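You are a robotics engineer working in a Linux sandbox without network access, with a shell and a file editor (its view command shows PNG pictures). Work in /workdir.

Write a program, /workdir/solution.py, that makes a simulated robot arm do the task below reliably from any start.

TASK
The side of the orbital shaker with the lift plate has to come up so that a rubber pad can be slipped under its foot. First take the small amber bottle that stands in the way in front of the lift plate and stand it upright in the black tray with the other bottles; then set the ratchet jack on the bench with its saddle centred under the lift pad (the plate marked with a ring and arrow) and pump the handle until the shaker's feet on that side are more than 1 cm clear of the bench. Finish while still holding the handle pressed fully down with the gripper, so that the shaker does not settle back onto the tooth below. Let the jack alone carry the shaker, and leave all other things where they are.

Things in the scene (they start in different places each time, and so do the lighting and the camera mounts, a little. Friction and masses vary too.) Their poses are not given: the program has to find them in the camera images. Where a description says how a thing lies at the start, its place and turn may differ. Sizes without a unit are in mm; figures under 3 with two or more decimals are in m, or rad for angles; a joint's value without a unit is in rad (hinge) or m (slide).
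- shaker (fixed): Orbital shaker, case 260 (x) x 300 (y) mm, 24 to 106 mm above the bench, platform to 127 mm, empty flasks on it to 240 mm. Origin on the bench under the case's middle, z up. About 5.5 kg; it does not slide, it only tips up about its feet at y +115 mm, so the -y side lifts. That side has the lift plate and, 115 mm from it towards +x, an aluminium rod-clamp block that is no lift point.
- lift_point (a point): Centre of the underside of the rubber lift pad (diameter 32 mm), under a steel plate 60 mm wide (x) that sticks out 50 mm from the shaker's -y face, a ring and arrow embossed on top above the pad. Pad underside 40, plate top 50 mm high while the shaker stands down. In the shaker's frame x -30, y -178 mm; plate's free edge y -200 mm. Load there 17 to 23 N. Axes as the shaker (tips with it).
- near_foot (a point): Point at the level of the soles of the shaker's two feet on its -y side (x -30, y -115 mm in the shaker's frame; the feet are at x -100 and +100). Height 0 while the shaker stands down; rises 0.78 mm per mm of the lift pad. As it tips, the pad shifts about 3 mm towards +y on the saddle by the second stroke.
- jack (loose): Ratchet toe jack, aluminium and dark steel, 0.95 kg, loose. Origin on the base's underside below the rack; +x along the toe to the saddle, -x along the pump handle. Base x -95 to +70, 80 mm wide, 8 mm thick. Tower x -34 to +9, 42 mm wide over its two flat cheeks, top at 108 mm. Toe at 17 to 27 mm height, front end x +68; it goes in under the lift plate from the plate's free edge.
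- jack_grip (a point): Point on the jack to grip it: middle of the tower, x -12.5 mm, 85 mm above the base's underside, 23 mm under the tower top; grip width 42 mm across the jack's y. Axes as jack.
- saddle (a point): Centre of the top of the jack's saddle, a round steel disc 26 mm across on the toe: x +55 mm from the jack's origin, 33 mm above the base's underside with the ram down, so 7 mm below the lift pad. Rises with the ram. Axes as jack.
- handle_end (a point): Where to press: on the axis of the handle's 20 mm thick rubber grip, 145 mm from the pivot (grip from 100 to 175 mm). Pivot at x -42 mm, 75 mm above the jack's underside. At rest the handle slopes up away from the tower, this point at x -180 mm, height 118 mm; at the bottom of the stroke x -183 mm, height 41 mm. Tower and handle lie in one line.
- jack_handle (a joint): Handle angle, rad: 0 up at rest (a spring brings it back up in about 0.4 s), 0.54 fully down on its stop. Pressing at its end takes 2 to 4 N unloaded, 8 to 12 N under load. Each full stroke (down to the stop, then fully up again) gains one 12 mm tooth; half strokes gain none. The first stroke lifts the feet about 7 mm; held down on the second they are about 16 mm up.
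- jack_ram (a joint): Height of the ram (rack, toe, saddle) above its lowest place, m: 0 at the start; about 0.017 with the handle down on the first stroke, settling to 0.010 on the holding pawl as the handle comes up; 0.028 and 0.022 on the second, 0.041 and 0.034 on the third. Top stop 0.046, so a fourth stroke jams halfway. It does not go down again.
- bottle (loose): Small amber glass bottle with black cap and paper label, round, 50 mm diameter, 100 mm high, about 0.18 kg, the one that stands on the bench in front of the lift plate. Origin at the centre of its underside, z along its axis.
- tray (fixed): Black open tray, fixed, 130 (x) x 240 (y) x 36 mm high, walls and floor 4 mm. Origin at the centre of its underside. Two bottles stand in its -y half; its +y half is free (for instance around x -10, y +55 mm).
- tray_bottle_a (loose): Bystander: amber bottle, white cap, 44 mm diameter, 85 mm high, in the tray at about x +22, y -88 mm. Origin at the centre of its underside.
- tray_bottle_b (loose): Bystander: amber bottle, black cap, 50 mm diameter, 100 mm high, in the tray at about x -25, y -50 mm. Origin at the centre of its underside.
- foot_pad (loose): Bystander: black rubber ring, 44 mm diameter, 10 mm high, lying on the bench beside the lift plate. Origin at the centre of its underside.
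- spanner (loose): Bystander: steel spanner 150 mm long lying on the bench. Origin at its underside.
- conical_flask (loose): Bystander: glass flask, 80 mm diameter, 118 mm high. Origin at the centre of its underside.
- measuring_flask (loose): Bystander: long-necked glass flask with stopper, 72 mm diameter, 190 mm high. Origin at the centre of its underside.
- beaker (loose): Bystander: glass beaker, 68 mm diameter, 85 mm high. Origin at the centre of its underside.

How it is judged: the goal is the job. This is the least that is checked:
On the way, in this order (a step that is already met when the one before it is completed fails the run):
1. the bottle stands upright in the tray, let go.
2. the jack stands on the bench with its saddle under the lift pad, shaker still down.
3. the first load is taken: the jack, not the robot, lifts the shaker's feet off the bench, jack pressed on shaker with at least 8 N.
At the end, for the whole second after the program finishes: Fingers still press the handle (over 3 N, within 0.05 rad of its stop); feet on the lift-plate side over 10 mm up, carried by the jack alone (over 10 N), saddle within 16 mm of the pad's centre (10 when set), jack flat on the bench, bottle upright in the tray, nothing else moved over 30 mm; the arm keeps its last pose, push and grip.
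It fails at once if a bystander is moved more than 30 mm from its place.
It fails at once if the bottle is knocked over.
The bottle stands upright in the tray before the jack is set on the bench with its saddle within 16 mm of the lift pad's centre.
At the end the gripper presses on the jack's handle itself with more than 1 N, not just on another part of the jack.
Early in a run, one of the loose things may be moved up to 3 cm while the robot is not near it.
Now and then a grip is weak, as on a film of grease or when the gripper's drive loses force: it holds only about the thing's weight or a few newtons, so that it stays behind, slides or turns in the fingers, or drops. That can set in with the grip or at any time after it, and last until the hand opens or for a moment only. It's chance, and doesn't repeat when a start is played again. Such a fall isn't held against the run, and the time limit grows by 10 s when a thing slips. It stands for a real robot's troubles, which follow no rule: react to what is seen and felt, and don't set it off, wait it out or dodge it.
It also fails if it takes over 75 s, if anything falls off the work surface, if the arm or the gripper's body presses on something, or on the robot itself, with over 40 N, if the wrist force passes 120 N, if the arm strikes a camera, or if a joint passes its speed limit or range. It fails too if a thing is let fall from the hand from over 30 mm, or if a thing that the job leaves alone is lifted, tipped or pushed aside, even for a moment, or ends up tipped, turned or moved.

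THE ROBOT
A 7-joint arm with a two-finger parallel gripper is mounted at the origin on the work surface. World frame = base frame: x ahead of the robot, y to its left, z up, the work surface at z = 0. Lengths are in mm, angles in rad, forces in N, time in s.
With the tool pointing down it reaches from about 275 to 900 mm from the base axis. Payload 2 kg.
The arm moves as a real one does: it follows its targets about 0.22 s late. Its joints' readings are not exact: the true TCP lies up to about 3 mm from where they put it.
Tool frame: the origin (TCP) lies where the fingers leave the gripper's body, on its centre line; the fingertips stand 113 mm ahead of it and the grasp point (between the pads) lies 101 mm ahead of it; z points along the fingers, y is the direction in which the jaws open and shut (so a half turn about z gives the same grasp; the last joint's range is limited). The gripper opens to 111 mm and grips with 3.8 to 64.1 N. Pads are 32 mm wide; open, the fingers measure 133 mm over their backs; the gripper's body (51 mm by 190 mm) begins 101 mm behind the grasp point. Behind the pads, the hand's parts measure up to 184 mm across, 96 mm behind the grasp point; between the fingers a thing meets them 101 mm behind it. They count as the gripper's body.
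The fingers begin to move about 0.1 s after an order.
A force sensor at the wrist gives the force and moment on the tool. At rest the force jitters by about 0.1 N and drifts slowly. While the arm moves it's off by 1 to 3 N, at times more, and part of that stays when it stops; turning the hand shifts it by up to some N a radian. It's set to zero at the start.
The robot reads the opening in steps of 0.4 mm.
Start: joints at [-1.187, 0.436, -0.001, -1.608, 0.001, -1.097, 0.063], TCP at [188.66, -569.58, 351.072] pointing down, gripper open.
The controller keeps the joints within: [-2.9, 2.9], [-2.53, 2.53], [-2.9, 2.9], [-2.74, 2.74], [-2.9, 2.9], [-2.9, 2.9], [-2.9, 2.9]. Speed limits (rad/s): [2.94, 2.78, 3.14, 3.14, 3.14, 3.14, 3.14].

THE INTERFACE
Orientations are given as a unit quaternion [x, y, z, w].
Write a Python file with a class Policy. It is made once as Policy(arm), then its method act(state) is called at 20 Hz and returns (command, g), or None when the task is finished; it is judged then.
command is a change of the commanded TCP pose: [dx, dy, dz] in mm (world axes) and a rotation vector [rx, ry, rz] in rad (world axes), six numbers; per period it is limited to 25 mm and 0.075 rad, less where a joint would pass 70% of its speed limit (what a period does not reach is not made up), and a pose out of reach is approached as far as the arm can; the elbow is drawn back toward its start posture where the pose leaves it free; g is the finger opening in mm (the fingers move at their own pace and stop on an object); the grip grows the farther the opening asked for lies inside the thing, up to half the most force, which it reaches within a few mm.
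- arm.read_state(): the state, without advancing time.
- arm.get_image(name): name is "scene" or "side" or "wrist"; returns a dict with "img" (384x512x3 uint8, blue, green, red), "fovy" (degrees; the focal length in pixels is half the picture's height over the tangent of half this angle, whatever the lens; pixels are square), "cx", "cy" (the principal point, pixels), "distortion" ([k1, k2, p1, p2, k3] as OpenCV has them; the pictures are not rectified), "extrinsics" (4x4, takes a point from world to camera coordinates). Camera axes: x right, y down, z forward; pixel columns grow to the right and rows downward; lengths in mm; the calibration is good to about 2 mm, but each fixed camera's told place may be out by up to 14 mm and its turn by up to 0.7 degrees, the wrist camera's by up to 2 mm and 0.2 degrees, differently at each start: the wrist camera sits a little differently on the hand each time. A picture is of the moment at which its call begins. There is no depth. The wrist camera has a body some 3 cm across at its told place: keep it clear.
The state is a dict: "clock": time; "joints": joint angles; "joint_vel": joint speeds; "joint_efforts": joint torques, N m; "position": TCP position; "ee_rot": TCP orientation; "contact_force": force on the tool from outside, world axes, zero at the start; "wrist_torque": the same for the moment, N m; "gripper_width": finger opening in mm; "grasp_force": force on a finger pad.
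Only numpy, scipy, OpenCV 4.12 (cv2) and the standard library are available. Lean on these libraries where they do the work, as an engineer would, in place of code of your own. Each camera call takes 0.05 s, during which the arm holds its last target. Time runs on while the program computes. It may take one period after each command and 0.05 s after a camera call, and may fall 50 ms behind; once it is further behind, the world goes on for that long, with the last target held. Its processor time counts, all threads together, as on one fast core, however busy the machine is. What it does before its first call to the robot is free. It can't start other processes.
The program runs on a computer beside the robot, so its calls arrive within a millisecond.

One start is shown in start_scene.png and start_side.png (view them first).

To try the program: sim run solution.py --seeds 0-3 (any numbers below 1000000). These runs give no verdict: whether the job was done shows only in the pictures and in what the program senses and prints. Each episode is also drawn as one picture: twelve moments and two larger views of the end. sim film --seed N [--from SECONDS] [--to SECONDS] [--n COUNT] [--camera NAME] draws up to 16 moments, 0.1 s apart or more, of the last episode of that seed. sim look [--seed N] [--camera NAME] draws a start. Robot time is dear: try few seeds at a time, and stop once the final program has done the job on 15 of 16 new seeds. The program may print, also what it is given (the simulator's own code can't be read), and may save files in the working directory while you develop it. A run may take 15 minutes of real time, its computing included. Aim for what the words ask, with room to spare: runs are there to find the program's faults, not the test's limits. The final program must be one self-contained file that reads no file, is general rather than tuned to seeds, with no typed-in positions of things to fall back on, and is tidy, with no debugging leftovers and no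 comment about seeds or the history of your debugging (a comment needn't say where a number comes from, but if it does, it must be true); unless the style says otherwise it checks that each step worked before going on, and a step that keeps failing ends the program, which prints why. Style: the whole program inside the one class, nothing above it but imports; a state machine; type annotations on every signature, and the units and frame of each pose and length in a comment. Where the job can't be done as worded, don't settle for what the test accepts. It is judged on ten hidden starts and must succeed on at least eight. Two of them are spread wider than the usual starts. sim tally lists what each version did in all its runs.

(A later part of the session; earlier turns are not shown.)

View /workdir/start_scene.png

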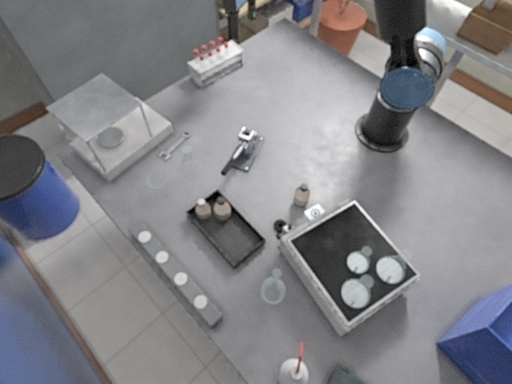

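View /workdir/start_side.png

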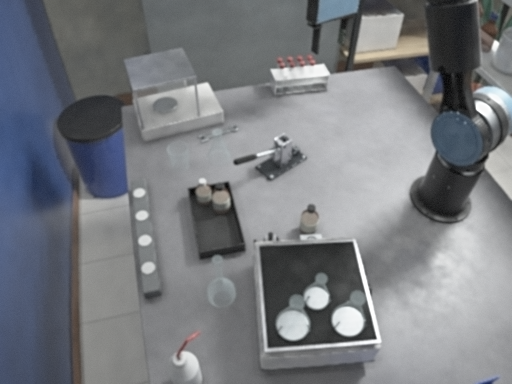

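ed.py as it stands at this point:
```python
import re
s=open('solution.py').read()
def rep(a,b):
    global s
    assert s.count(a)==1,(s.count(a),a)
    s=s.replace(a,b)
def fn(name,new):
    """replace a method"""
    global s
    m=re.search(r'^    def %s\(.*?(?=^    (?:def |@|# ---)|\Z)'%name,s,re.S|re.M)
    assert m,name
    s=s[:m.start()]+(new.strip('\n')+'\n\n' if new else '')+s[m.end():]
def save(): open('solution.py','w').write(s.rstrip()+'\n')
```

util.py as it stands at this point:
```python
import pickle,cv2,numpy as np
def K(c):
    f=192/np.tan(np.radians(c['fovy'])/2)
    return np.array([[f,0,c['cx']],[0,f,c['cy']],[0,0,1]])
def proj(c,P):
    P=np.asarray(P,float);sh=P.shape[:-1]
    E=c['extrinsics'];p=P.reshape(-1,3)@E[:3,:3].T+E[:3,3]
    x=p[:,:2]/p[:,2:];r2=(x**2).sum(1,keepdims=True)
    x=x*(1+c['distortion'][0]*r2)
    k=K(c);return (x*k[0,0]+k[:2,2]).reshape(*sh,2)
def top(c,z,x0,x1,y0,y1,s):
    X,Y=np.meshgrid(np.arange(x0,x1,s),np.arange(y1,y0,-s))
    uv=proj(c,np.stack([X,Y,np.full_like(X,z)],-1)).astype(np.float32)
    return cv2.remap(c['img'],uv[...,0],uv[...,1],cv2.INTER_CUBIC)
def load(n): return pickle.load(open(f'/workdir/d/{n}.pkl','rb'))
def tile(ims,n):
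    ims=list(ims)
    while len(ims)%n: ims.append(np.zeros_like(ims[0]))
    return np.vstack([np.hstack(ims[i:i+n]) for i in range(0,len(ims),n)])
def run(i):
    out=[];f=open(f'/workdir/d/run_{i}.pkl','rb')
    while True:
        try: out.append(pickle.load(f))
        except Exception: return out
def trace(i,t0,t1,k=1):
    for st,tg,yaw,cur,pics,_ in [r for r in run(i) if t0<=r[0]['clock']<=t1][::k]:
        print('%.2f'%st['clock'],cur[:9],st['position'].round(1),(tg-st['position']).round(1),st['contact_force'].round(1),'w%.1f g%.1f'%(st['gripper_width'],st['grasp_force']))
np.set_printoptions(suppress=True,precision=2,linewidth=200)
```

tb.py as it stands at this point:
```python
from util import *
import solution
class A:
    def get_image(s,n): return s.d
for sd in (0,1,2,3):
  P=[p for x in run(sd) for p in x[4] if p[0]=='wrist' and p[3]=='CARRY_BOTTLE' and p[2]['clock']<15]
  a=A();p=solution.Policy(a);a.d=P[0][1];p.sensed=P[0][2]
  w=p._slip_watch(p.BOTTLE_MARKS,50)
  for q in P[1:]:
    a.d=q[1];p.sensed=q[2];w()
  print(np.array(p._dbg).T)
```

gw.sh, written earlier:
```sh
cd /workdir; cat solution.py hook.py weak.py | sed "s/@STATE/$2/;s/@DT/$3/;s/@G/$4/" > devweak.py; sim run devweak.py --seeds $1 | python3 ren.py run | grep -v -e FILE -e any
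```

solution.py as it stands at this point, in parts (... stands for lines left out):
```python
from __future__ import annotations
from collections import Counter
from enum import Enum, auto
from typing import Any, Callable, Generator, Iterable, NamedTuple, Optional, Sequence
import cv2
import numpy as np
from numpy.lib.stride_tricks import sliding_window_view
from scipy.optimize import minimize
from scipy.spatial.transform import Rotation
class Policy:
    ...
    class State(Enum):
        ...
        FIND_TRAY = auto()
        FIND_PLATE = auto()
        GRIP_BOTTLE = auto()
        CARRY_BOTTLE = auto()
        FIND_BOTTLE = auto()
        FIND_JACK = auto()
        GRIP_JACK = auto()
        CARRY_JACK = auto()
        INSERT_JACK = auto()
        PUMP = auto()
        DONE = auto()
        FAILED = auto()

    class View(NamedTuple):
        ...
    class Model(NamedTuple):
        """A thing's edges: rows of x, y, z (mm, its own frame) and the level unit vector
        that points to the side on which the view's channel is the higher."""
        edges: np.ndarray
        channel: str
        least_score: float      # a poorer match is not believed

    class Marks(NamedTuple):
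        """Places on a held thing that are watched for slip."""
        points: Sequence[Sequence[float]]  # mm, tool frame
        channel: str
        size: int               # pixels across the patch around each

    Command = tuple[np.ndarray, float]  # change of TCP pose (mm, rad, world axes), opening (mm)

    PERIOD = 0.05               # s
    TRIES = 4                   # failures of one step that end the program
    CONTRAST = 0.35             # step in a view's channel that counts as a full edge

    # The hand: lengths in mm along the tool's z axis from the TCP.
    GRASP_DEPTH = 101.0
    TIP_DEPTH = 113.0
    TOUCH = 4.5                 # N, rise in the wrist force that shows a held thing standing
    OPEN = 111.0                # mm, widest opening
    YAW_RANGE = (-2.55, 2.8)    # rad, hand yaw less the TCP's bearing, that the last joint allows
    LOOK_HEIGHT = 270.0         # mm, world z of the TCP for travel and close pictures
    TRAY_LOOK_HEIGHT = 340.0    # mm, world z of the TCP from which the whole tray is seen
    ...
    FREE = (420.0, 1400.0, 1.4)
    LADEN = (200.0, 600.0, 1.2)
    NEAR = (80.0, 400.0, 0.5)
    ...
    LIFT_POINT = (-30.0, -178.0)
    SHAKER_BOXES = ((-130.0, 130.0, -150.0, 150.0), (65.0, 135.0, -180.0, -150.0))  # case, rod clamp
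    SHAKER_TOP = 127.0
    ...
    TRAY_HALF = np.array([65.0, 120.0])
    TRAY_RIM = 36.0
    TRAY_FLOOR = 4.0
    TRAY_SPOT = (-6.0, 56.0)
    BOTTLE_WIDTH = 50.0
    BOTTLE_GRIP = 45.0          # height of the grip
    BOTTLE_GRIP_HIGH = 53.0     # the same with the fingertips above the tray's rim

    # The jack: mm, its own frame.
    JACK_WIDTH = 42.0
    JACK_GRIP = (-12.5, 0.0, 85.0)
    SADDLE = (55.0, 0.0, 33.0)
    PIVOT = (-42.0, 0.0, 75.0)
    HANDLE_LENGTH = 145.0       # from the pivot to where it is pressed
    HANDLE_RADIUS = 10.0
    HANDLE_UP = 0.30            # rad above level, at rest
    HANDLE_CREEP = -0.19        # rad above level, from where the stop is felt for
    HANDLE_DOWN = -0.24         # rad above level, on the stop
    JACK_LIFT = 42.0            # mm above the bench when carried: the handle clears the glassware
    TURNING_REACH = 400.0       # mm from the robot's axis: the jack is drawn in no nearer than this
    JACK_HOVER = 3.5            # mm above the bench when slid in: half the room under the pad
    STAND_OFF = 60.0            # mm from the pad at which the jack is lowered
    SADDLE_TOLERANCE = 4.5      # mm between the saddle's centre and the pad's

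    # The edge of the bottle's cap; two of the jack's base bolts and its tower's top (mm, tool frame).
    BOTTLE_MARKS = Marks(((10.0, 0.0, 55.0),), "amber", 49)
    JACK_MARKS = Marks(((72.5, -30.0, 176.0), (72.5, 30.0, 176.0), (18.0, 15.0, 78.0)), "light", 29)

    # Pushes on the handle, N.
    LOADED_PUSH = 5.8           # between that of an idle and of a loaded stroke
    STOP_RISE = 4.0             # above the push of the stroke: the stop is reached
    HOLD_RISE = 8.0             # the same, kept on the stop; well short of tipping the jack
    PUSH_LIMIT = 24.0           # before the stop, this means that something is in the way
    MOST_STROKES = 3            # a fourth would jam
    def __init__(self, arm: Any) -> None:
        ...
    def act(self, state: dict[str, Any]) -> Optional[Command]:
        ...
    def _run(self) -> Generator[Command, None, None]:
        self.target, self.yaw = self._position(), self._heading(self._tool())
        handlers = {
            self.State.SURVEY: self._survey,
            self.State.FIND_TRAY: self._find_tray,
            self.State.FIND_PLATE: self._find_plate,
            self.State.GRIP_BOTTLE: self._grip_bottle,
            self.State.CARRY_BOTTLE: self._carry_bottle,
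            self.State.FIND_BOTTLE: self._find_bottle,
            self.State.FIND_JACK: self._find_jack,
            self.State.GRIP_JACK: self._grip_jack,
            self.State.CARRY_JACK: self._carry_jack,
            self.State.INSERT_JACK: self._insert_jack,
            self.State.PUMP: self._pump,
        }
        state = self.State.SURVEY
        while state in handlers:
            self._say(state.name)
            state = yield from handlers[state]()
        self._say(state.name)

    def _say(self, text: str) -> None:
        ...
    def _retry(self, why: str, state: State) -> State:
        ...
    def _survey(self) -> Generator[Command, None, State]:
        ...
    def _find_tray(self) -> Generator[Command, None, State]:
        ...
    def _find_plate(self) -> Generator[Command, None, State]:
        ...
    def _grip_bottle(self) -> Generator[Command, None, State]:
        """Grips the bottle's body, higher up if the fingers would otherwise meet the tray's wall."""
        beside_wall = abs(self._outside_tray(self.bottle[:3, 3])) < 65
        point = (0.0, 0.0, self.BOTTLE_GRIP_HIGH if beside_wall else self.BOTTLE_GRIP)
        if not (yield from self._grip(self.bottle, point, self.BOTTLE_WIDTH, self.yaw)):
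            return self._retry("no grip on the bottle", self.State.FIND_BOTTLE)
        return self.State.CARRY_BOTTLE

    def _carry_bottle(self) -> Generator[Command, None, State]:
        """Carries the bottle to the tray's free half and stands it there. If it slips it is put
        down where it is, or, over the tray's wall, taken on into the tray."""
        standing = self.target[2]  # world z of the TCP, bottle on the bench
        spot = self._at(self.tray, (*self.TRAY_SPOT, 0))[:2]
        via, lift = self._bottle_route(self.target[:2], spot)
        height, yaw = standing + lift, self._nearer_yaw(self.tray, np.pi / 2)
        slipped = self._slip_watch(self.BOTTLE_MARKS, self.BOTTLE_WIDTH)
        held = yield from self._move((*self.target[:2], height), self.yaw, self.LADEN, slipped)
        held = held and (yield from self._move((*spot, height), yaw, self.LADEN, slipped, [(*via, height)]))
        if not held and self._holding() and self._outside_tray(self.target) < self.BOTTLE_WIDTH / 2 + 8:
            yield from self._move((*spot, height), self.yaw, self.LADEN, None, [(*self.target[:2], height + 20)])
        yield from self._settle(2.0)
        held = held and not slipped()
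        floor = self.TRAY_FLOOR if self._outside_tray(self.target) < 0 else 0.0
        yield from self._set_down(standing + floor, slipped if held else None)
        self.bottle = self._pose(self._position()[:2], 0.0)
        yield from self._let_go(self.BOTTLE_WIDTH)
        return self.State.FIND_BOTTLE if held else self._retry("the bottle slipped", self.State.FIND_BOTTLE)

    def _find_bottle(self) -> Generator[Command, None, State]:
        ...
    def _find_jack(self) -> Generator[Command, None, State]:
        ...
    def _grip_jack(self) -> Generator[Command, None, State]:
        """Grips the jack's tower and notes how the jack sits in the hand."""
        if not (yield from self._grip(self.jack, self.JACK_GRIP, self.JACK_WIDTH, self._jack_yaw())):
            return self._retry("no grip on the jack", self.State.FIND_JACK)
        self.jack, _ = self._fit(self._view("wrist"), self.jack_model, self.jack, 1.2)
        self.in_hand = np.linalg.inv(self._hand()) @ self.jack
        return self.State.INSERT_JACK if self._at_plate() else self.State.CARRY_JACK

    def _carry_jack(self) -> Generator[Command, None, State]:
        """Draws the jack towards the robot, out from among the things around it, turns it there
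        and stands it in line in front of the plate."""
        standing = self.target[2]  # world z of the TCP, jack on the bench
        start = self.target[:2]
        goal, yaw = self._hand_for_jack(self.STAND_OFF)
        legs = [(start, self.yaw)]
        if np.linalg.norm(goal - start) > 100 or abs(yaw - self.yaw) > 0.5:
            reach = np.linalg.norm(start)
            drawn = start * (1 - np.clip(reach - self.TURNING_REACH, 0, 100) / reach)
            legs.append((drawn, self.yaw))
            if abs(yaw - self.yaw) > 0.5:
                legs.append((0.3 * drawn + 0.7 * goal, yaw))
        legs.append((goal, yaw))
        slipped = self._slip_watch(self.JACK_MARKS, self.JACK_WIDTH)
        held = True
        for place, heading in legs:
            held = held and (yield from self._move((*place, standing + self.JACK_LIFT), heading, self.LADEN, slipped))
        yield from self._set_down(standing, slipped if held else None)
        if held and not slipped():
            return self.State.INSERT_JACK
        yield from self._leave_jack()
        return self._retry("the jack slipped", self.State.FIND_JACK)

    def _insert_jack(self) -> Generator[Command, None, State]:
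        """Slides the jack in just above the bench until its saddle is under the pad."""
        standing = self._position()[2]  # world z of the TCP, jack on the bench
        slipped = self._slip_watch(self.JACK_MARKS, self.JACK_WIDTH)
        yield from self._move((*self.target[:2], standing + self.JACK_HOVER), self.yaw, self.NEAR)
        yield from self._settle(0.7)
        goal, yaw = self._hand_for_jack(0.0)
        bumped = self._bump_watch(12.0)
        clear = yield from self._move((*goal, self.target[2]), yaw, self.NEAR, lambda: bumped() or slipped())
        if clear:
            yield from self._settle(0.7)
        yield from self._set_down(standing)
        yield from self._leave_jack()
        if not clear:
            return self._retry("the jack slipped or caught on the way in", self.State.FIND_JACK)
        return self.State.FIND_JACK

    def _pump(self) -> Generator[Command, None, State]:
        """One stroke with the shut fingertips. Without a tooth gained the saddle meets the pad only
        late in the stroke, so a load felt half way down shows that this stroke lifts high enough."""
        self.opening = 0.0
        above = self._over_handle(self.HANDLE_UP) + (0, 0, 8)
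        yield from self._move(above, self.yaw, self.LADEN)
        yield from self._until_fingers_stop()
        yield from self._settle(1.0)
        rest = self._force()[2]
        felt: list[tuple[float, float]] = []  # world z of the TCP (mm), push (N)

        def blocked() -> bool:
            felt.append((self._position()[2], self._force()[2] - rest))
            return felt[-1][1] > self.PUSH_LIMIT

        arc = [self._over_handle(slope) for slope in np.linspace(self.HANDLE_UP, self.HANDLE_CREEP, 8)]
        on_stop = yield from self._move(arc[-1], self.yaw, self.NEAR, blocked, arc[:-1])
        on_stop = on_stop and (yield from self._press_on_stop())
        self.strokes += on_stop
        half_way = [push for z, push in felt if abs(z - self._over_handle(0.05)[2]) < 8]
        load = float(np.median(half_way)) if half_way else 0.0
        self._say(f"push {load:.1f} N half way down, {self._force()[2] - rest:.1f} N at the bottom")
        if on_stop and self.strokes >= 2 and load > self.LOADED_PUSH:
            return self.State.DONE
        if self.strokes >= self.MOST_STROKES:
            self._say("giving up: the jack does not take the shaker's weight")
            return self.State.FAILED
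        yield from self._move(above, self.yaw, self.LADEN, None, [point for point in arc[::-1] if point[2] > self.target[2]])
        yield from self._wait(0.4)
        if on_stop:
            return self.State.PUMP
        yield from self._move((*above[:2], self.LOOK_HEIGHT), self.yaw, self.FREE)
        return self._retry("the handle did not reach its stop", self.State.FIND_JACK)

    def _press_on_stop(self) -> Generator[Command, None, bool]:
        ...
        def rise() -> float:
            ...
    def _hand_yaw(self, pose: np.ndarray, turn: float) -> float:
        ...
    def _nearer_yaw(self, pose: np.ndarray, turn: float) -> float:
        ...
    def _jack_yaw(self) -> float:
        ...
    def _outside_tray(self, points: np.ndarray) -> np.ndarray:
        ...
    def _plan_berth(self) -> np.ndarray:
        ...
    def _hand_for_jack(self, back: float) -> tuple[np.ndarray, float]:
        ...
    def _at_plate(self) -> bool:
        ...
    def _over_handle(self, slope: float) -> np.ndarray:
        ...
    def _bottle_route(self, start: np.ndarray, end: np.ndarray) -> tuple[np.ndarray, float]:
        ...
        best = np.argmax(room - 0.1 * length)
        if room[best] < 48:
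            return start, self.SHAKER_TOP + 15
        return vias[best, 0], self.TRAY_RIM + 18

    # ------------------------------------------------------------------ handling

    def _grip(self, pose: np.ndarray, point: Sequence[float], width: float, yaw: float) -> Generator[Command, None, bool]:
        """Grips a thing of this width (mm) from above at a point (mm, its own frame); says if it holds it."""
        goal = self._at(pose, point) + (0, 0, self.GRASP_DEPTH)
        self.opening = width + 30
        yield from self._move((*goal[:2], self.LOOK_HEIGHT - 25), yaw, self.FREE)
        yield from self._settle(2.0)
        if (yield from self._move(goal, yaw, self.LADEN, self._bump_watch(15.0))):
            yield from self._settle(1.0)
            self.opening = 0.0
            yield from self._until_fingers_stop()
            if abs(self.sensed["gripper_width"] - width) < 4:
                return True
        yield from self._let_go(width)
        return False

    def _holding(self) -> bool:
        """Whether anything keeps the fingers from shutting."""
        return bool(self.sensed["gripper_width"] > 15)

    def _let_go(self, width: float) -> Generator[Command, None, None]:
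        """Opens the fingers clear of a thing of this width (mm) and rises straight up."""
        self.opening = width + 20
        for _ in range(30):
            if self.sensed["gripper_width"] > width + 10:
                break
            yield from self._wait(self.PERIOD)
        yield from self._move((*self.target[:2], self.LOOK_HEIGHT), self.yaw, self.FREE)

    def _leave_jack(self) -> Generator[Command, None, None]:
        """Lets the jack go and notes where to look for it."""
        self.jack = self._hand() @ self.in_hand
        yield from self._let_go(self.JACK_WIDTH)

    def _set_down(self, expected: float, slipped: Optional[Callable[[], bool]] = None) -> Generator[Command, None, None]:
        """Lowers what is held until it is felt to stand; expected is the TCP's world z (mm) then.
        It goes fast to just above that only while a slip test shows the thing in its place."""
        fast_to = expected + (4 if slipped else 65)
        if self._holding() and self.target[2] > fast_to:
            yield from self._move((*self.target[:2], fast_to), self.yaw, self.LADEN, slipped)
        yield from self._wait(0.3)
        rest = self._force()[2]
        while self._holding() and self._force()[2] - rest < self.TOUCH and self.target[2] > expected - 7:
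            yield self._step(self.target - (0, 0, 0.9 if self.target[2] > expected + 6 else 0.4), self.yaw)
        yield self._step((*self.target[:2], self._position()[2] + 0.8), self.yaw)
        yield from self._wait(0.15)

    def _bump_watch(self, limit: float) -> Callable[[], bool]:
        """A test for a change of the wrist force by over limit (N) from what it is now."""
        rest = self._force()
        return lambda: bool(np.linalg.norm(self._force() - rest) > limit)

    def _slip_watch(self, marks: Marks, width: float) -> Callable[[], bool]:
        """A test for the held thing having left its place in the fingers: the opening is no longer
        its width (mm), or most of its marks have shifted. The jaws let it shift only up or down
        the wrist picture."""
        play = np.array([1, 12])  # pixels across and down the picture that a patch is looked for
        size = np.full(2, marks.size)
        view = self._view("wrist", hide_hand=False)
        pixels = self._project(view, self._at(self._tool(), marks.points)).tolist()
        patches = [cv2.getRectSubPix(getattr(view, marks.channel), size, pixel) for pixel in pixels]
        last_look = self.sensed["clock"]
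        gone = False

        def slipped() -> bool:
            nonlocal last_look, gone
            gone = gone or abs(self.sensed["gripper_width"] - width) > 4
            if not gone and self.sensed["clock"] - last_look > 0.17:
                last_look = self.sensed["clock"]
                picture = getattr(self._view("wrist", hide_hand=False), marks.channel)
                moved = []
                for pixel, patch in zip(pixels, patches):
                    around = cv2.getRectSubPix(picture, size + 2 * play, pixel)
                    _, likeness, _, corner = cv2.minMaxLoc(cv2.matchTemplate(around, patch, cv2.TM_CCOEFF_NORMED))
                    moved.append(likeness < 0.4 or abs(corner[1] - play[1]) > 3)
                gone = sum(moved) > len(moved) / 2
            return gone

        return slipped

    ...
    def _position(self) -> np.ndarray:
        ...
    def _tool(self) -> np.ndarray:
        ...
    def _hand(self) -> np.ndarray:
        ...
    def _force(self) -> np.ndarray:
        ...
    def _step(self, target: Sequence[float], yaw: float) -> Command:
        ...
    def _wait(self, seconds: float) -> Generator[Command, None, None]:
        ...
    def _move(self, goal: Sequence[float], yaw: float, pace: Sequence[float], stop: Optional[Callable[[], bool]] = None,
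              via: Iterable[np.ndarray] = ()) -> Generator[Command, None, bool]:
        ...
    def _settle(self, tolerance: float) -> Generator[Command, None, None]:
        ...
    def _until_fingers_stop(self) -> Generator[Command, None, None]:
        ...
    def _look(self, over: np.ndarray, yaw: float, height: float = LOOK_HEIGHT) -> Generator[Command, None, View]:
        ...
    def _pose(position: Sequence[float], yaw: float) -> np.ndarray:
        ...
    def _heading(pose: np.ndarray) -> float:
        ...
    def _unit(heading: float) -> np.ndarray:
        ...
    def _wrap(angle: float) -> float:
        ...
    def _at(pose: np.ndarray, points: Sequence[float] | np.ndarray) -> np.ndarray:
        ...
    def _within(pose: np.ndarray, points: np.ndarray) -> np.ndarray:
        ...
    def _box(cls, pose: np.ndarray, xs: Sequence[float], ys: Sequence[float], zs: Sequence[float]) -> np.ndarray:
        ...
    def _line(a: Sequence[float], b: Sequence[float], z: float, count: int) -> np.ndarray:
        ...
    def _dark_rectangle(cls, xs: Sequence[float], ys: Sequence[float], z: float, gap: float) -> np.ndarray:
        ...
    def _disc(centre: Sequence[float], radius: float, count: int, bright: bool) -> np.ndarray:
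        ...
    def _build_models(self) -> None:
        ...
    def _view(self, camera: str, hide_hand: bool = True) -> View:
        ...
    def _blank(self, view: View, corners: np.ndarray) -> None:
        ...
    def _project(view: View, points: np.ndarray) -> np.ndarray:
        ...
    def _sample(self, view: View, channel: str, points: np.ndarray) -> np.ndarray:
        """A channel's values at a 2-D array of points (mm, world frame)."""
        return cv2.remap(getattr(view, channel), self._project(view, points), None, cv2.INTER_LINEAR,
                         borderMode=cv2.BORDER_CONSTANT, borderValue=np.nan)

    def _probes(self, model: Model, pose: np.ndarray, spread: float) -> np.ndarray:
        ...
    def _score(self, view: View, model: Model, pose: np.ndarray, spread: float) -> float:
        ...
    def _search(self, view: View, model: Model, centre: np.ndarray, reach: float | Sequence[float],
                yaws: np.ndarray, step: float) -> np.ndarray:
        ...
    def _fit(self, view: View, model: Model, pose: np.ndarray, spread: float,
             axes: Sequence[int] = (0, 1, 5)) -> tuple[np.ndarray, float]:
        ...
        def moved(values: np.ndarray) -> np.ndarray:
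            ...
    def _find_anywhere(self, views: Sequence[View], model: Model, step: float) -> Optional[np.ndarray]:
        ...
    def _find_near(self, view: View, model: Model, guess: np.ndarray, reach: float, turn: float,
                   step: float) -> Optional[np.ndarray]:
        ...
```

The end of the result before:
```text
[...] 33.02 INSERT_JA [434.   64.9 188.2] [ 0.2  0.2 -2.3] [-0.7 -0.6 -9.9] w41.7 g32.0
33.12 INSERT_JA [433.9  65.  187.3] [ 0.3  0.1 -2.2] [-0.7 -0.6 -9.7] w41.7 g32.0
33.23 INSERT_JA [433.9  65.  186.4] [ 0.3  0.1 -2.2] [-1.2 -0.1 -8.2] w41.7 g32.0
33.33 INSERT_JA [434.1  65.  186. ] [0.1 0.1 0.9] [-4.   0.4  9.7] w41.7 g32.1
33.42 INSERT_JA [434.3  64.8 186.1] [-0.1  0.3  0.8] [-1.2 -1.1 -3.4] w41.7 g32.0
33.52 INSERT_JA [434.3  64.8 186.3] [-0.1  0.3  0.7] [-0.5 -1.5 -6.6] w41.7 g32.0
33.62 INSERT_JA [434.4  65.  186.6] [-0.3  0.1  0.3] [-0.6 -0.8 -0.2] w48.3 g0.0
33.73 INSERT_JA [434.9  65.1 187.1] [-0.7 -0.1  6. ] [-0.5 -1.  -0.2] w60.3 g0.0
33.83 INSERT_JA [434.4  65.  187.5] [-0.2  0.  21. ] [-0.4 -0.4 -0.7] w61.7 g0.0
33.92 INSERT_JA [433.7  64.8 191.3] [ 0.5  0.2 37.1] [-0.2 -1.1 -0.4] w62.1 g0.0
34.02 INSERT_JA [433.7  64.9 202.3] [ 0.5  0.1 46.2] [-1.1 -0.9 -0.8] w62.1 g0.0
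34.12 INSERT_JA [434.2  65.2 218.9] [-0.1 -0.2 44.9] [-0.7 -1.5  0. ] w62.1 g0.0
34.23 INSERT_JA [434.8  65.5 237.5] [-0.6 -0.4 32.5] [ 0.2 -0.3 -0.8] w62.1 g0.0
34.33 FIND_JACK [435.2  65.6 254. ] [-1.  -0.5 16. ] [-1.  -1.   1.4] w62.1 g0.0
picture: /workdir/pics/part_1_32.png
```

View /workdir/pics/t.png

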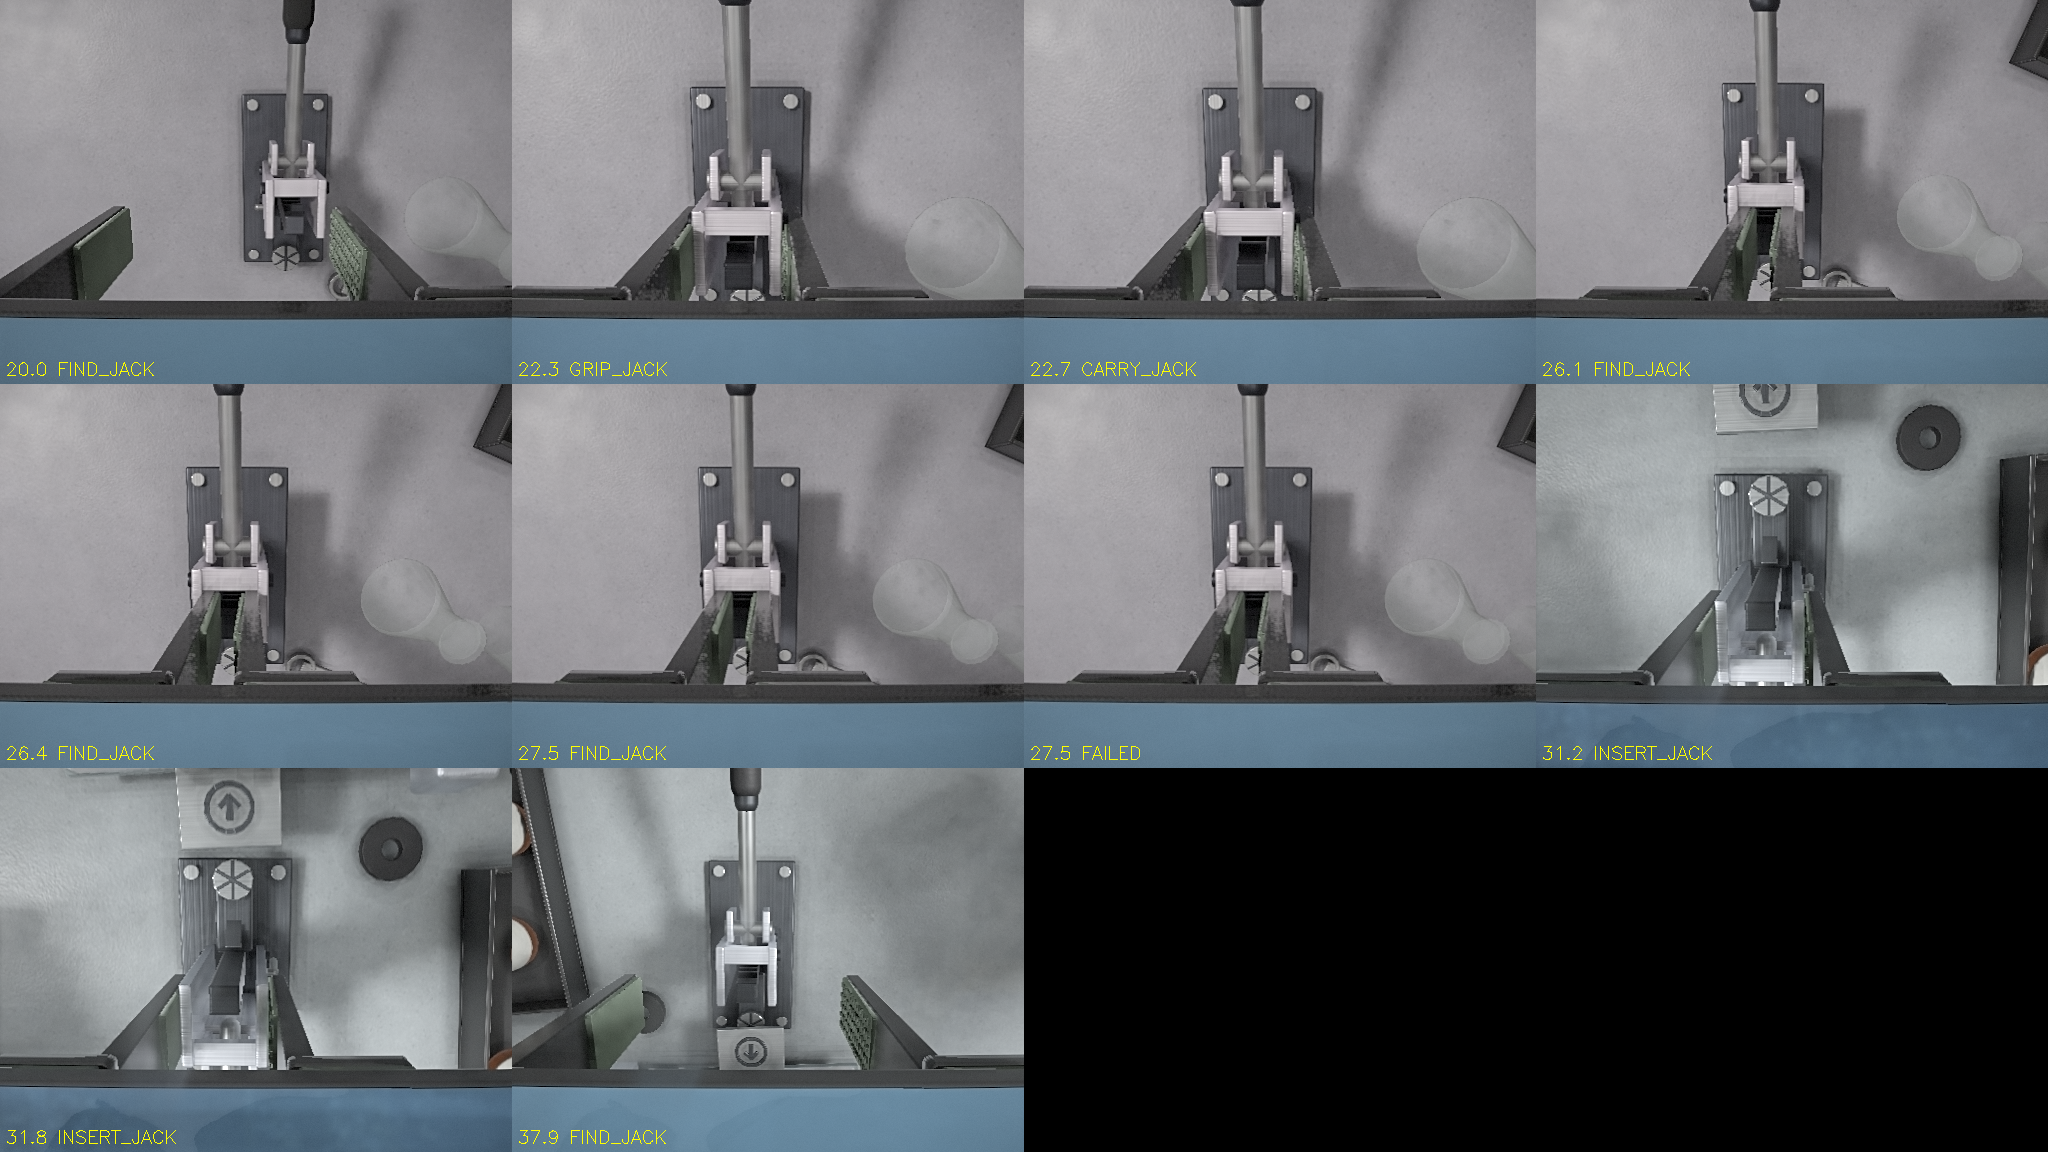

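```bash
cd /workdir; cat > e7.py <<'E'
from ed import *
fn('_move','''
    def _move(self, goal: Sequence[float], yaw: float, pace: Sequence[float], via: Iterable[Sequence[float]] = (),
              slipped: Optional[Test] = None, bumped: Optional[Test] = None) -> Generator[Command, None, bool]:
        """Eases the TCP through the via points to the goal (mm, world frame); says if it got there.
        On a bump it goes back to where the arm is; on a slip it runs out without reversing."""
        path = np.array([self.target, *via, goal], float)
        covered = np.r_[0, np.cumsum(np.linalg.norm(np.diff(path, axis=0), axis=1) + 1e-6)]
        start, turn = self.yaw, yaw - self.yaw
        speed, acceleration, rate = pace
        seconds = max(1.5 * covered[-1] / speed, np.sqrt(6 * covered[-1] / acceleration),
                      1.5 * abs(turn) / rate, np.sqrt(1.5 * abs(turn) / rate))
        for time in np.linspace(0, 1, int(seconds / self.PERIOD) + 2)[1:]:
            if bumped and bumped():
                yield self._step(self._position(), self.yaw)
                return False
            if slipped and slipped():
                yield self._step((self._position() + self.target) / 2, self.yaw)
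                return False
            share = time * time * (3 - 2 * time)
            yield self._step([np.interp(share * covered[-1], covered, axis) for axis in path.T], start + share * turn)
        return True
''')
rep('''opening (mm)

''','''opening (mm)
    Test = Callable[[], bool]

''')
rep('''        held = yield from self._move((*self.target[:2], height), self.yaw, self.LADEN, slipped)
        held = held and (yield from self._move((*spot, height), yaw, self.LADEN, slipped, [(*via, height)]))
''','''        held = yield from self._lift(height, slipped)
        held = held and (yield from self._move((*spot, height), yaw, self.LADEN, [(*via, height)], slipped))
''')
rep('''self.LADEN, None, [(*self.target[:2], height + 20)])''','''self.LADEN, [(*self.target[:2], height + 20)])''')
rep('''        if not held and self._holding() and self._outside_tray(self.target) < self.BOTTLE_WIDTH / 2 + 8:
''','''        over_tray = self._outside_tray(self.target) < self.BOTTLE_WIDTH / 2 + 8 and self.target[2] > height - 5
        if not held and over_tray and self._holding():
''')
rep('''        legs = [(start, self.yaw)]
''','''        legs = []  # TCP xy (mm, world frame) and yaw
''')
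rep('''        slipped = self._slip_watch(self.JACK_MARKS, self.JACK_WIDTH)
        held = True
        for place, heading in legs:
            held = held and (yield from self._move((*place, standing + self.JACK_LIFT), heading, self.LADEN, slipped))
''','''        height, slipped = standing + self.JACK_LIFT, self._jack_watch()
        held = yield from self._lift(height, slipped)
        for place, heading in legs:
            held = held and (yield from self._move((*place, height), heading, self.LADEN, slipped=slipped))
''')
rep('''        slipped = self._slip_watch(self.JACK_MARKS, self.JACK_WIDTH)
        yield from self._move((*self''','''        slipped = self._jack_watch()
        yield from self._move((*self''')
rep('''        bumped = self._bump_watch(12.0)
        clear = yield from self._move((*goal, self.target[2]), yaw, self.NEAR, lambda: bumped() or slipped())
''','''        clear = yield from self._move((*goal, self.target[2]), yaw, self.NEAR, (), slipped, self._bump_watch(12.0))
''')
rep('self.NEAR, blocked, arc[:-1])','self.NEAR, arc[:-1], bumped=blocked)')
rep('self.LADEN, None, [point for','self.LADEN, [point for')
rep('self.LADEN, self._bump_watch(15.0))','self.LADEN, bumped=self._bump_watch(15.0))')
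rep('fast_to), self.yaw, self.LADEN, slipped)','fast_to), self.yaw, self.LADEN, slipped=slipped)')
rep('''    def _grip(self, pose: np.ndarray, point: Sequence[float], width: float, yaw: float) -> Generator[Command, None, bool]:
        """Grips a thing of this width (mm) from above at a point (mm, its own frame); says if it holds it."""''',
'''    def _grip(self, pose: np.ndarray, point: Sequence[float], width: float, shut: float,
              yaw: float) -> Generator[Command, None, bool]:
        """Grips a thing of this width (mm) from above at a point (mm, its own frame), ordering the
        opening shut (mm); says if it holds it."""''')
rep('''            self.opening = 0.0
            yield from self._until''','''            self.opening = shut
            yield from self._until''')
rep('point, self.BOTTLE_WIDTH, self.yaw)','point, self.BOTTLE_WIDTH, 0.0, self.yaw)')
rep('self.JACK_WIDTH, self._jack_yaw())','self.JACK_WIDTH, self.JACK_SHUT, self._jack_yaw())')
rep('''    JACK_GRIP = (''','''    JACK_SHUT = 34.0            # opening ordered: full grip, but too wide to enter the tower's slot
    JACK_GRIP = (''')
fn('_holding','''
    def _holding(self) -> bool:
        """Whether anything keeps the fingers from shutting as ordered."""
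        return bool(self.sensed["gripper_width"] > self.opening + 4)

    def _lift(self, height: float, slipped: Test) -> Generator[Command, None, bool]:
        """Lifts a little to see that the thing comes along, then on to this world z (mm) of the TCP."""
        yield from self._move(self.target + (0, 0, 10), self.yaw, self.NEAR)
        yield from self._wait(0.3)
        return (yield from self._move((*self.target[:2], height), self.yaw, self.LADEN, slipped=slipped))
''')
rep('''                moved = []
''','')
rep('''                    moved.append(likeness < 0.4 or abs(corner[1] - play[1]) > 3)
                gone = sum(moved) > len(moved) / 2
''','''                    gone = gone or likeness < 0.35 or abs(corner[1] - play[1]) > 3
''')
rep('or most of its marks have shifted. The jaws let it shift only up or down\n        the wrist','or one of its marks has shifted. The jaws let it shift only up or down\n        the wrist')
rep('''    # The edge of the bottle's cap; two of the jack's base bolts and its tower's top (mm, tool frame).
    BOTTLE_MARKS = Marks(((10.0, 0.0, 55.0),), "amber", 49)
    JACK_MARKS = Marks(((72.5, -30.0, 176.0), (72.5, 30.0, 176.0), (18.0, 15.0, 78.0)), "light", 29)
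''','''    # Watched for slip (mm, tool frame): the edge of the bottle's cap, the top of the jack's tower,
    # and the two bolts of its base that lie under the camera.
    CAP_MARK = (10.0, 0.0, 55.0)
    TOWER_MARK = (18.0, 15.0, 78.0)
    BOLT_MARKS = ((71.0, -28.5, 176.0), (71.0, 28.5, 176.0))
''')
rep('''    class Marks(NamedTuple):
        """Places on a held thing that are watched for slip."""
        points: Sequence[Sequence[float]]  # mm, tool frame
        channel: str
        size: int               # pixels across the patch around each

''','')
rep('self._slip_watch(self.BOTTLE_MARKS, self.BOTTLE_WIDTH)','self._slip_watch(self.BOTTLE_WIDTH, [self.CAP_MARK], "amber", 49)')
rep('''    def _slip_watch(self, marks: Marks, width: float) -> Callable[[], bool]:
        """A test for the held thing having left its place in the fingers: the opening is no longer
        its width (mm), or one of its marks has shifted. The jaws let it shift only up or down
        the wrist picture."""
''','''    def _jack_watch(self) -> Test:
        """A slip test for the jack. The bolts at the toe's end are no use: the plate comes over them."""
        over_handle = self.in_hand[0, 0] < 0
        return self._slip_watch(self.JACK_WIDTH, [self.TOWER_MARK, *(self.BOLT_MARKS if over_handle else ())], "light", 25)

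    def _slip_watch(self, width: float, marks: Sequence[Sequence[float]], channel: str, patch_size: int) -> Test:
        """A test for the held thing having left its place in the fingers: the opening is no longer
        its width (mm), or the patch (pixels) of the wrist picture round one of its marks (mm, tool
        frame) has shifted. The jaws let it shift only up or down the picture."""
''')
rep('np.full(2, marks.size)','np.full(2, patch_size)')
rep('self._tool(), marks.points','self._tool(), marks')
rep('getattr(view, marks.channel)','getattr(view, channel)')
rep('hide_hand=False), marks.channel)','hide_hand=False), channel)')
rep('slipped: Optional[Callable[[], bool]] = None','slipped: Optional[Test] = None')
rep('limit: float) -> Callable[[], bool]:','limit: float) -> Test:')
save()
E
python3 e7.py
cat > tb.py <<'E'
from util import *
import solution,glob,re
class A:
    def get_image(s,n): return s.d
mm=cv2.minMaxLoc;L=[]
def spy(x):
    r=mm(x);L.append((r[1],r[3][1]-12));return r
cv2.minMaxLoc=spy
for sd in (1,2,3,4,5,6,7,9,10,11,12,16,28,32,19):
  r=run(sd);P=[(p,x[5]) for x in r for p in x[4] if p[0]=='wrist' and p[3] in('GRIP_JACK','CARRY_JACK')]
  k=[i for i,p in enumerate(P) if p[0][3]=='GRIP_JACK']+[len(P)];P=P[k[0]:k[1]]
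  a=A();p=solution.Policy(a);a.d=P[0][0][1];p.sensed=P[0][0][2];p.in_hand=P[-1][1]['in_hand'];L.clear()
  w=p._jack_watch();t=None
  for q,_ in P[1:]:
    a.d=q[1];p.sensed=q[2]
    if w() and t is None:t=q[2]['clock']
  n=3 if p.in_hand[0,0]<0 else 1;a=np.array(L).reshape(-1,n,2);print(sd,t,a[...,0].min(0),np.abs(a[...,1]).max(0))
E
python3 tb.py
```

```text
1 None [0.77 0.95 0.87] [1. 1. 1.]
2 None [0.92 0.95 0.98] [0. 0. 0.]
3 None [0.44 0.8  0.75] [2. 1. 1.]
4 None [0.99 0.99 0.98] [0. 0. 0.]
5 None [0.92 0.97 0.97] [0. 0. 0.]
6 None [0.61 0.93 0.93] [1. 1. 1.]
7 24.5083 [0.28 0.96 0.92] [0. 0. 0.]
9 None [0.62 0.86 0.95] [1. 1. 1.]
10 None [0.87 0.96 0.97] [0. 0. 0.]
11 None [0.97 0.96 0.95] [0. 0. 0.]
12 24.975 [0.19 0.93 0.94] [2. 0. 1.]
16 None [0.93 0.97 0.97] [0. 0. 0.]
28 None [0.53 0.93 0.96] [2. 1. 0.]
32 None [0.87 0.99 0.99] [1. 1. 1.]
19 None [0.92] [1.]
```

```bash
cd /workdir; cat > tc.py <<'E'
from util import *
from scipy.spatial.transform import Rotation as R
def light(im): return np.log(cv2.GaussianBlur(im.astype(np.float32),(0,0),.7).sum(2)+24)
def grad(im):
    l=light(im);return np.sqrt(cv2.magnitude(cv2.Sobel(l,5,1,0),cv2.Sobel(l,5,0,1)))
D={}
for sd in (1,2,3,4,5,6,7,9,10,11,12,16,28,32,19):
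  r=run(sd);P=[p for x in r for p in x[4] if p[0]=='wrist' and p[3] in('GRIP_JACK','CARRY_JACK')]
  k=[i for i,p in enumerate(P) if p[3]=='GRIP_JACK']+[len(P)];D[sd]=P[k[0]:k[1]]
for f in (light,grad):
 F={sd:[f(p[1]['img']) for p in P] for sd,P in D.items()}
 for mark,size in (((18,15,78),(25,25)),((16,0,78),(61,33)),((16,0,78),(81,41)),((28,0,90),(61,61)),((71,28.5,176),(25,25))):
  o=[]
  for sd,P in D.items():
    st=P[0][2];u=proj(P[0][1],R.from_quat(st['ee_rot']).apply(mark)+st['position']).tolist()
    t=cv2.getRectSubPix(F[sd][0],size,u);L=[]
    for im in F[sd][1:]:
        _,l,_,c=cv2.minMaxLoc(cv2.matchTemplate(cv2.getRectSubPix(im,(size[0]+2,size[1]+40),u),t,cv2.TM_CCOEFF_NORMED));L.append((l,abs(c[1]-20)))
    L=np.array(L);o.append('%.2f/%d'%(L[:,0].min(),L[:,1].max()))
  print(f.__name__,mark,size,' '.join(o))
E
python3 tc.py
```

```text
light (18, 15, 78) (25, 25) 0.77/1 0.92/0 0.44/2 0.99/0 0.92/0 0.61/1 0.28/16 0.62/1 0.87/0 0.97/0 -0.03/12 0.93/0 0.53/2 0.87/1 0.92/1
light (16, 0, 78) (61, 33) 0.86/1 0.80/0 0.82/1 0.95/0 0.88/0 0.86/0 0.78/1 0.74/1 0.89/0 0.94/0 0.60/14 0.95/0 0.84/1 0.98/0 0.70/20
light (16, 0, 78) (81, 41) 0.80/1 0.89/0 0.75/1 0.96/0 0.90/0 0.86/0 0.77/1 0.81/1 0.90/0 0.97/0 0.55/14 0.94/0 0.82/1 0.98/0 0.71/15
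light (28, 0, 90) (61, 61) 0.41/3 0.88/0 0.53/1 0.98/0 0.81/1 0.68/1 0.45/2 0.50/1 0.86/0 0.96/0 0.16/9 0.86/0 0.52/1 0.99/1 0.63/1
light (71, 28.5, 176) (25, 25) 0.87/1 0.98/0 0.75/1 0.98/0 0.97/0 0.93/1 0.88/1 0.95/1 0.97/0 0.95/0 0.83/7 0.97/0 0.96/0 0.99/1 0.91/1
grad (18, 15, 78) (25, 25) 0.76/0 0.88/0 0.65/1 0.96/0 0.79/0 0.77/0 0.71/0 0.71/0 0.87/0 0.92/0 0.23/14 0.86/0 0.84/0 0.95/1 0.86/1
grad (16, 0, 78) (61, 33) 0.85/1 0.93/0 0.89/1 0.94/0 0.91/0 0.90/0 0.79/0 0.81/0 0.92/0 0.95/0 0.49/14 0.93/0 0.87/1 0.94/0 0.64/0
grad (16, 0, 78) (81, 41) 0.79/0 0.92/0 0.80/1 0.93/0 0.86/0 0.89/0 0.77/0 0.75/0 0.91/0 0.95/0 0.37/15 0.91/0 0.85/0 0.94/0 0.71/0
grad (28, 0, 90) (61, 61) 0.45/0 0.80/0 0.54/0 0.96/0 0.60/0 0.72/0 0.55/0 0.45/0 0.83/0 0.93/0 0.20/9 0.80/0 0.61/0 0.95/1 0.73/1
grad (71, 28.5, 176) (25, 25) 0.88/0 0.94/0 0.83/1 0.96/0 0.93/0 0.84/1 0.82/0 0.91/0 0.93/0 0.89/0 0.59/6 0.95/0 0.88/0 0.97/1 0.77/0
```

```bash
cd /workdir; cat > e8.py <<'E'
from ed import *
fn('_jack_watch','''
    def _jack_watch(self) -> Test:
        """A slip test for the jack, by edge strength, as its metal shines differently as it turns.
        The bolts at the toe's end are no use: the plate comes over them."""
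        def edge_strength(view: Policy.View) -> np.ndarray:
            return np.sqrt(cv2.magnitude(cv2.Sobel(view.light, -1, 1, 0), cv2.Sobel(view.light, -1, 0, 1)))

        over_handle = self.in_hand[0, 0] < 0
        return self._slip_watch(self.JACK_WIDTH, [self.TOWER_MARK, *(self.BOLT_MARKS if over_handle else ())], edge_strength)
''')
fn('_slip_watch','''
    def _slip_watch(self, width: float, marks: Sequence[Mark], feature: Callable[[View], np.ndarray]) -> Test:
        """A test for the held thing having left its place in the fingers: the opening is no longer
        its width (mm), or one of its marks has shifted in this feature of the wrist picture. The
        jaws let it shift only up or down the picture."""
        play = np.array([1, 20])  # pixels across and down the picture that a patch is looked for
        view = self._view("wrist", hide_hand=False)
        pixels = self._project(view, self._at(self._tool(), [mark.point for mark in marks])).tolist()
        first = feature(view)
        patches = [cv2.getRectSubPix(first, mark.size, pixel) for mark, pixel in zip(marks, pixels)]
        last_look = self.sensed["clock"]
        gone = False

        def slipped() -> bool:
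            nonlocal last_look, gone
            gone = gone or abs(self.sensed["gripper_width"] - width) > 4
            if not gone and self.sensed["clock"] - last_look > 0.17:
                last_look = self.sensed["clock"]
                picture = feature(self._view("wrist", hide_hand=False))
                for mark, pixel, patch in zip(marks, pixels, patches):
                    around = cv2.getRectSubPix(picture, mark.size + 2 * play, pixel)
                    _, likeness, _, corner = cv2.minMaxLoc(cv2.matchTemplate(around, patch, cv2.TM_CCOEFF_NORMED))
                    gone = gone or likeness < 0.4 or abs(corner[1] - play[1]) > 3
            return gone

        return slipped
''')
rep('[self.CAP_MARK], "amber", 49)','[self.CAP_MARK], lambda view: view.amber)')
rep('''    # Watched for slip (mm, tool frame): the edge of the bottle's cap, the top of the jack's tower,
    # and the two bolts of its base that lie under the camera.
    CAP_MARK = (10.0, 0.0, 55.0)
    TOWER_MARK = (18.0, 15.0, 78.0)
    BOLT_MARKS = ((71.0, -28.5, 176.0), (71.0, 28.5, 176.0))
''','''    # The edge of the bottle's cap, the top of the jack's tower and the two bolts of its base
    # that lie under the camera (mm, tool frame; pixels).
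    CAP_MARK = Mark((10.0, 0.0, 55.0), (49, 49))
    TOWER_MARK = Mark((16.0, 0.0, 78.0), (61, 33))
    BOLT_MARKS = (Mark((71.0, -28.5, 176.0), (25, 25)), Mark((71.0, 28.5, 176.0), (25, 25)))
''')
rep('''    Command = tuple''','''    class Mark(NamedTuple):
        """A place on a held thing that is watched for slip."""
        point: tuple[float, float, float]  # mm, tool frame
        size: tuple[int, int]              # pixels, the patch around it

    Command = tuple''')
save()
E
python3 e8.py; sed -i 's/-12))/-20))/' tb.py; python3 tb.py
cat > weak.py <<'E'

_B2=Policy
class Policy(_B2):
    _t0=None;_over=False
    def act(s,st):
        r=super().act(st)
        if r is None: return r
        if s._t0 is None and s._cur=='@STATE': s._t0=st['clock']
        if s._t0 is not None and not s._over and st['clock']>=s._t0+@DT:
            if r[1]>55: s._over=True
            else: return r[0],@G
        return r
E
bash gw.sh 32 CARRY_JACK 0 42.05; bash gw.sh 20 CARRY_BOTTLE 0 49.8
```

```text
1 None [0.85 0.87 0.88] [1. 0. 0.]
2 None [0.93 0.91 0.94] [0. 0. 0.]
3 None [0.89 0.78 0.83] [1. 1. 1.]
4 None [0.94 0.96 0.96] [0. 0. 0.]
5 None [0.91 0.94 0.93] [0. 0. 0.]
6 None [0.9  0.86 0.84] [0. 1. 1.]
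7 None [0.79 0.7  0.82] [0. 0. 0.]
9 None [0.81 0.91 0.91] [0. 0. 0.]
10 None [0.92 0.91 0.93] [0. 0. 0.]
11 None [0.95 0.92 0.89] [0. 0. 0.]
12 25.775 [0.49 0.22 0.59] [14. 15.  6.]
16 None [0.93 0.96 0.95] [0. 0. 0.]
28 None [0.87 0.9  0.88] [1. 0. 0.]
32 None [0.94 0.96 0.97] [0. 1. 1.]
19 None [0.64] [0.]
seed 32: ran (60.09 s, 0.39 s of it while the program computed)
  peaks (forces smoothed over 0.04 s; joint_speed as a share of its limit): {'wrist_N': 26.06, 'joint_speed': 0.51}
  printed:
     27.1 s  trying again: the jack slipped
     46.3 s  saddle 1.1 mm from the pad's centre
     52.4 s  push 4.0 N half way down, 23.2 N at the bottom
     58.6 s  push 11.1 N half way down, 25.1 N at the bottom
     58.6 s  DONE
    RVEY:0.95 RVEY:0.88 RVEY:0.84 RVEY:0.85 RVEY:0.78 RVEY:0.73 TRAY:0.56 LATE:0.85 LATE:0.69 TTLE:0.58 JACK:0.69 JACK:0.33 JACK:0.76 JACK:0.33 JACK:0.49 JACK:0.58
    qmax [1.19 0.8  0.62 2.19 0.46 1.2  2.54]
seed 32 drawn, picture: /workdir/pics/film_58_32.png
1 run
seed 20: ran (52.02 s, 0.32 s of it while the program computed)
  peaks (forces smoothed over 0.04 s; joint_speed as a share of its limit): {'wrist_N': 21.91, 'joint_speed': 0.51}
  printed:
     38.1 s  saddle 1.1 mm from the pad's centre
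     44.3 s  push 3.7 N half way down, 21.5 N at the bottom
     50.6 s  push 9.7 N half way down, 21.8 N at the bottom
     50.6 s  DONE
    RVEY:0.94 RVEY:0.85 RVEY:0.81 RVEY:0.81 RVEY:0.75 RVEY:0.74 TRAY:0.66 LATE:0.81 LATE:0.63 TTLE:0.58 JACK:0.44 JACK:0.28 JACK:0.45 JACK:0.56
    qmax [1.19 0.83 0.51 2.09 0.39 1.25 2.24]
seed 20 drawn, picture: /workdir/pics/film_59_20.png
1 run
```

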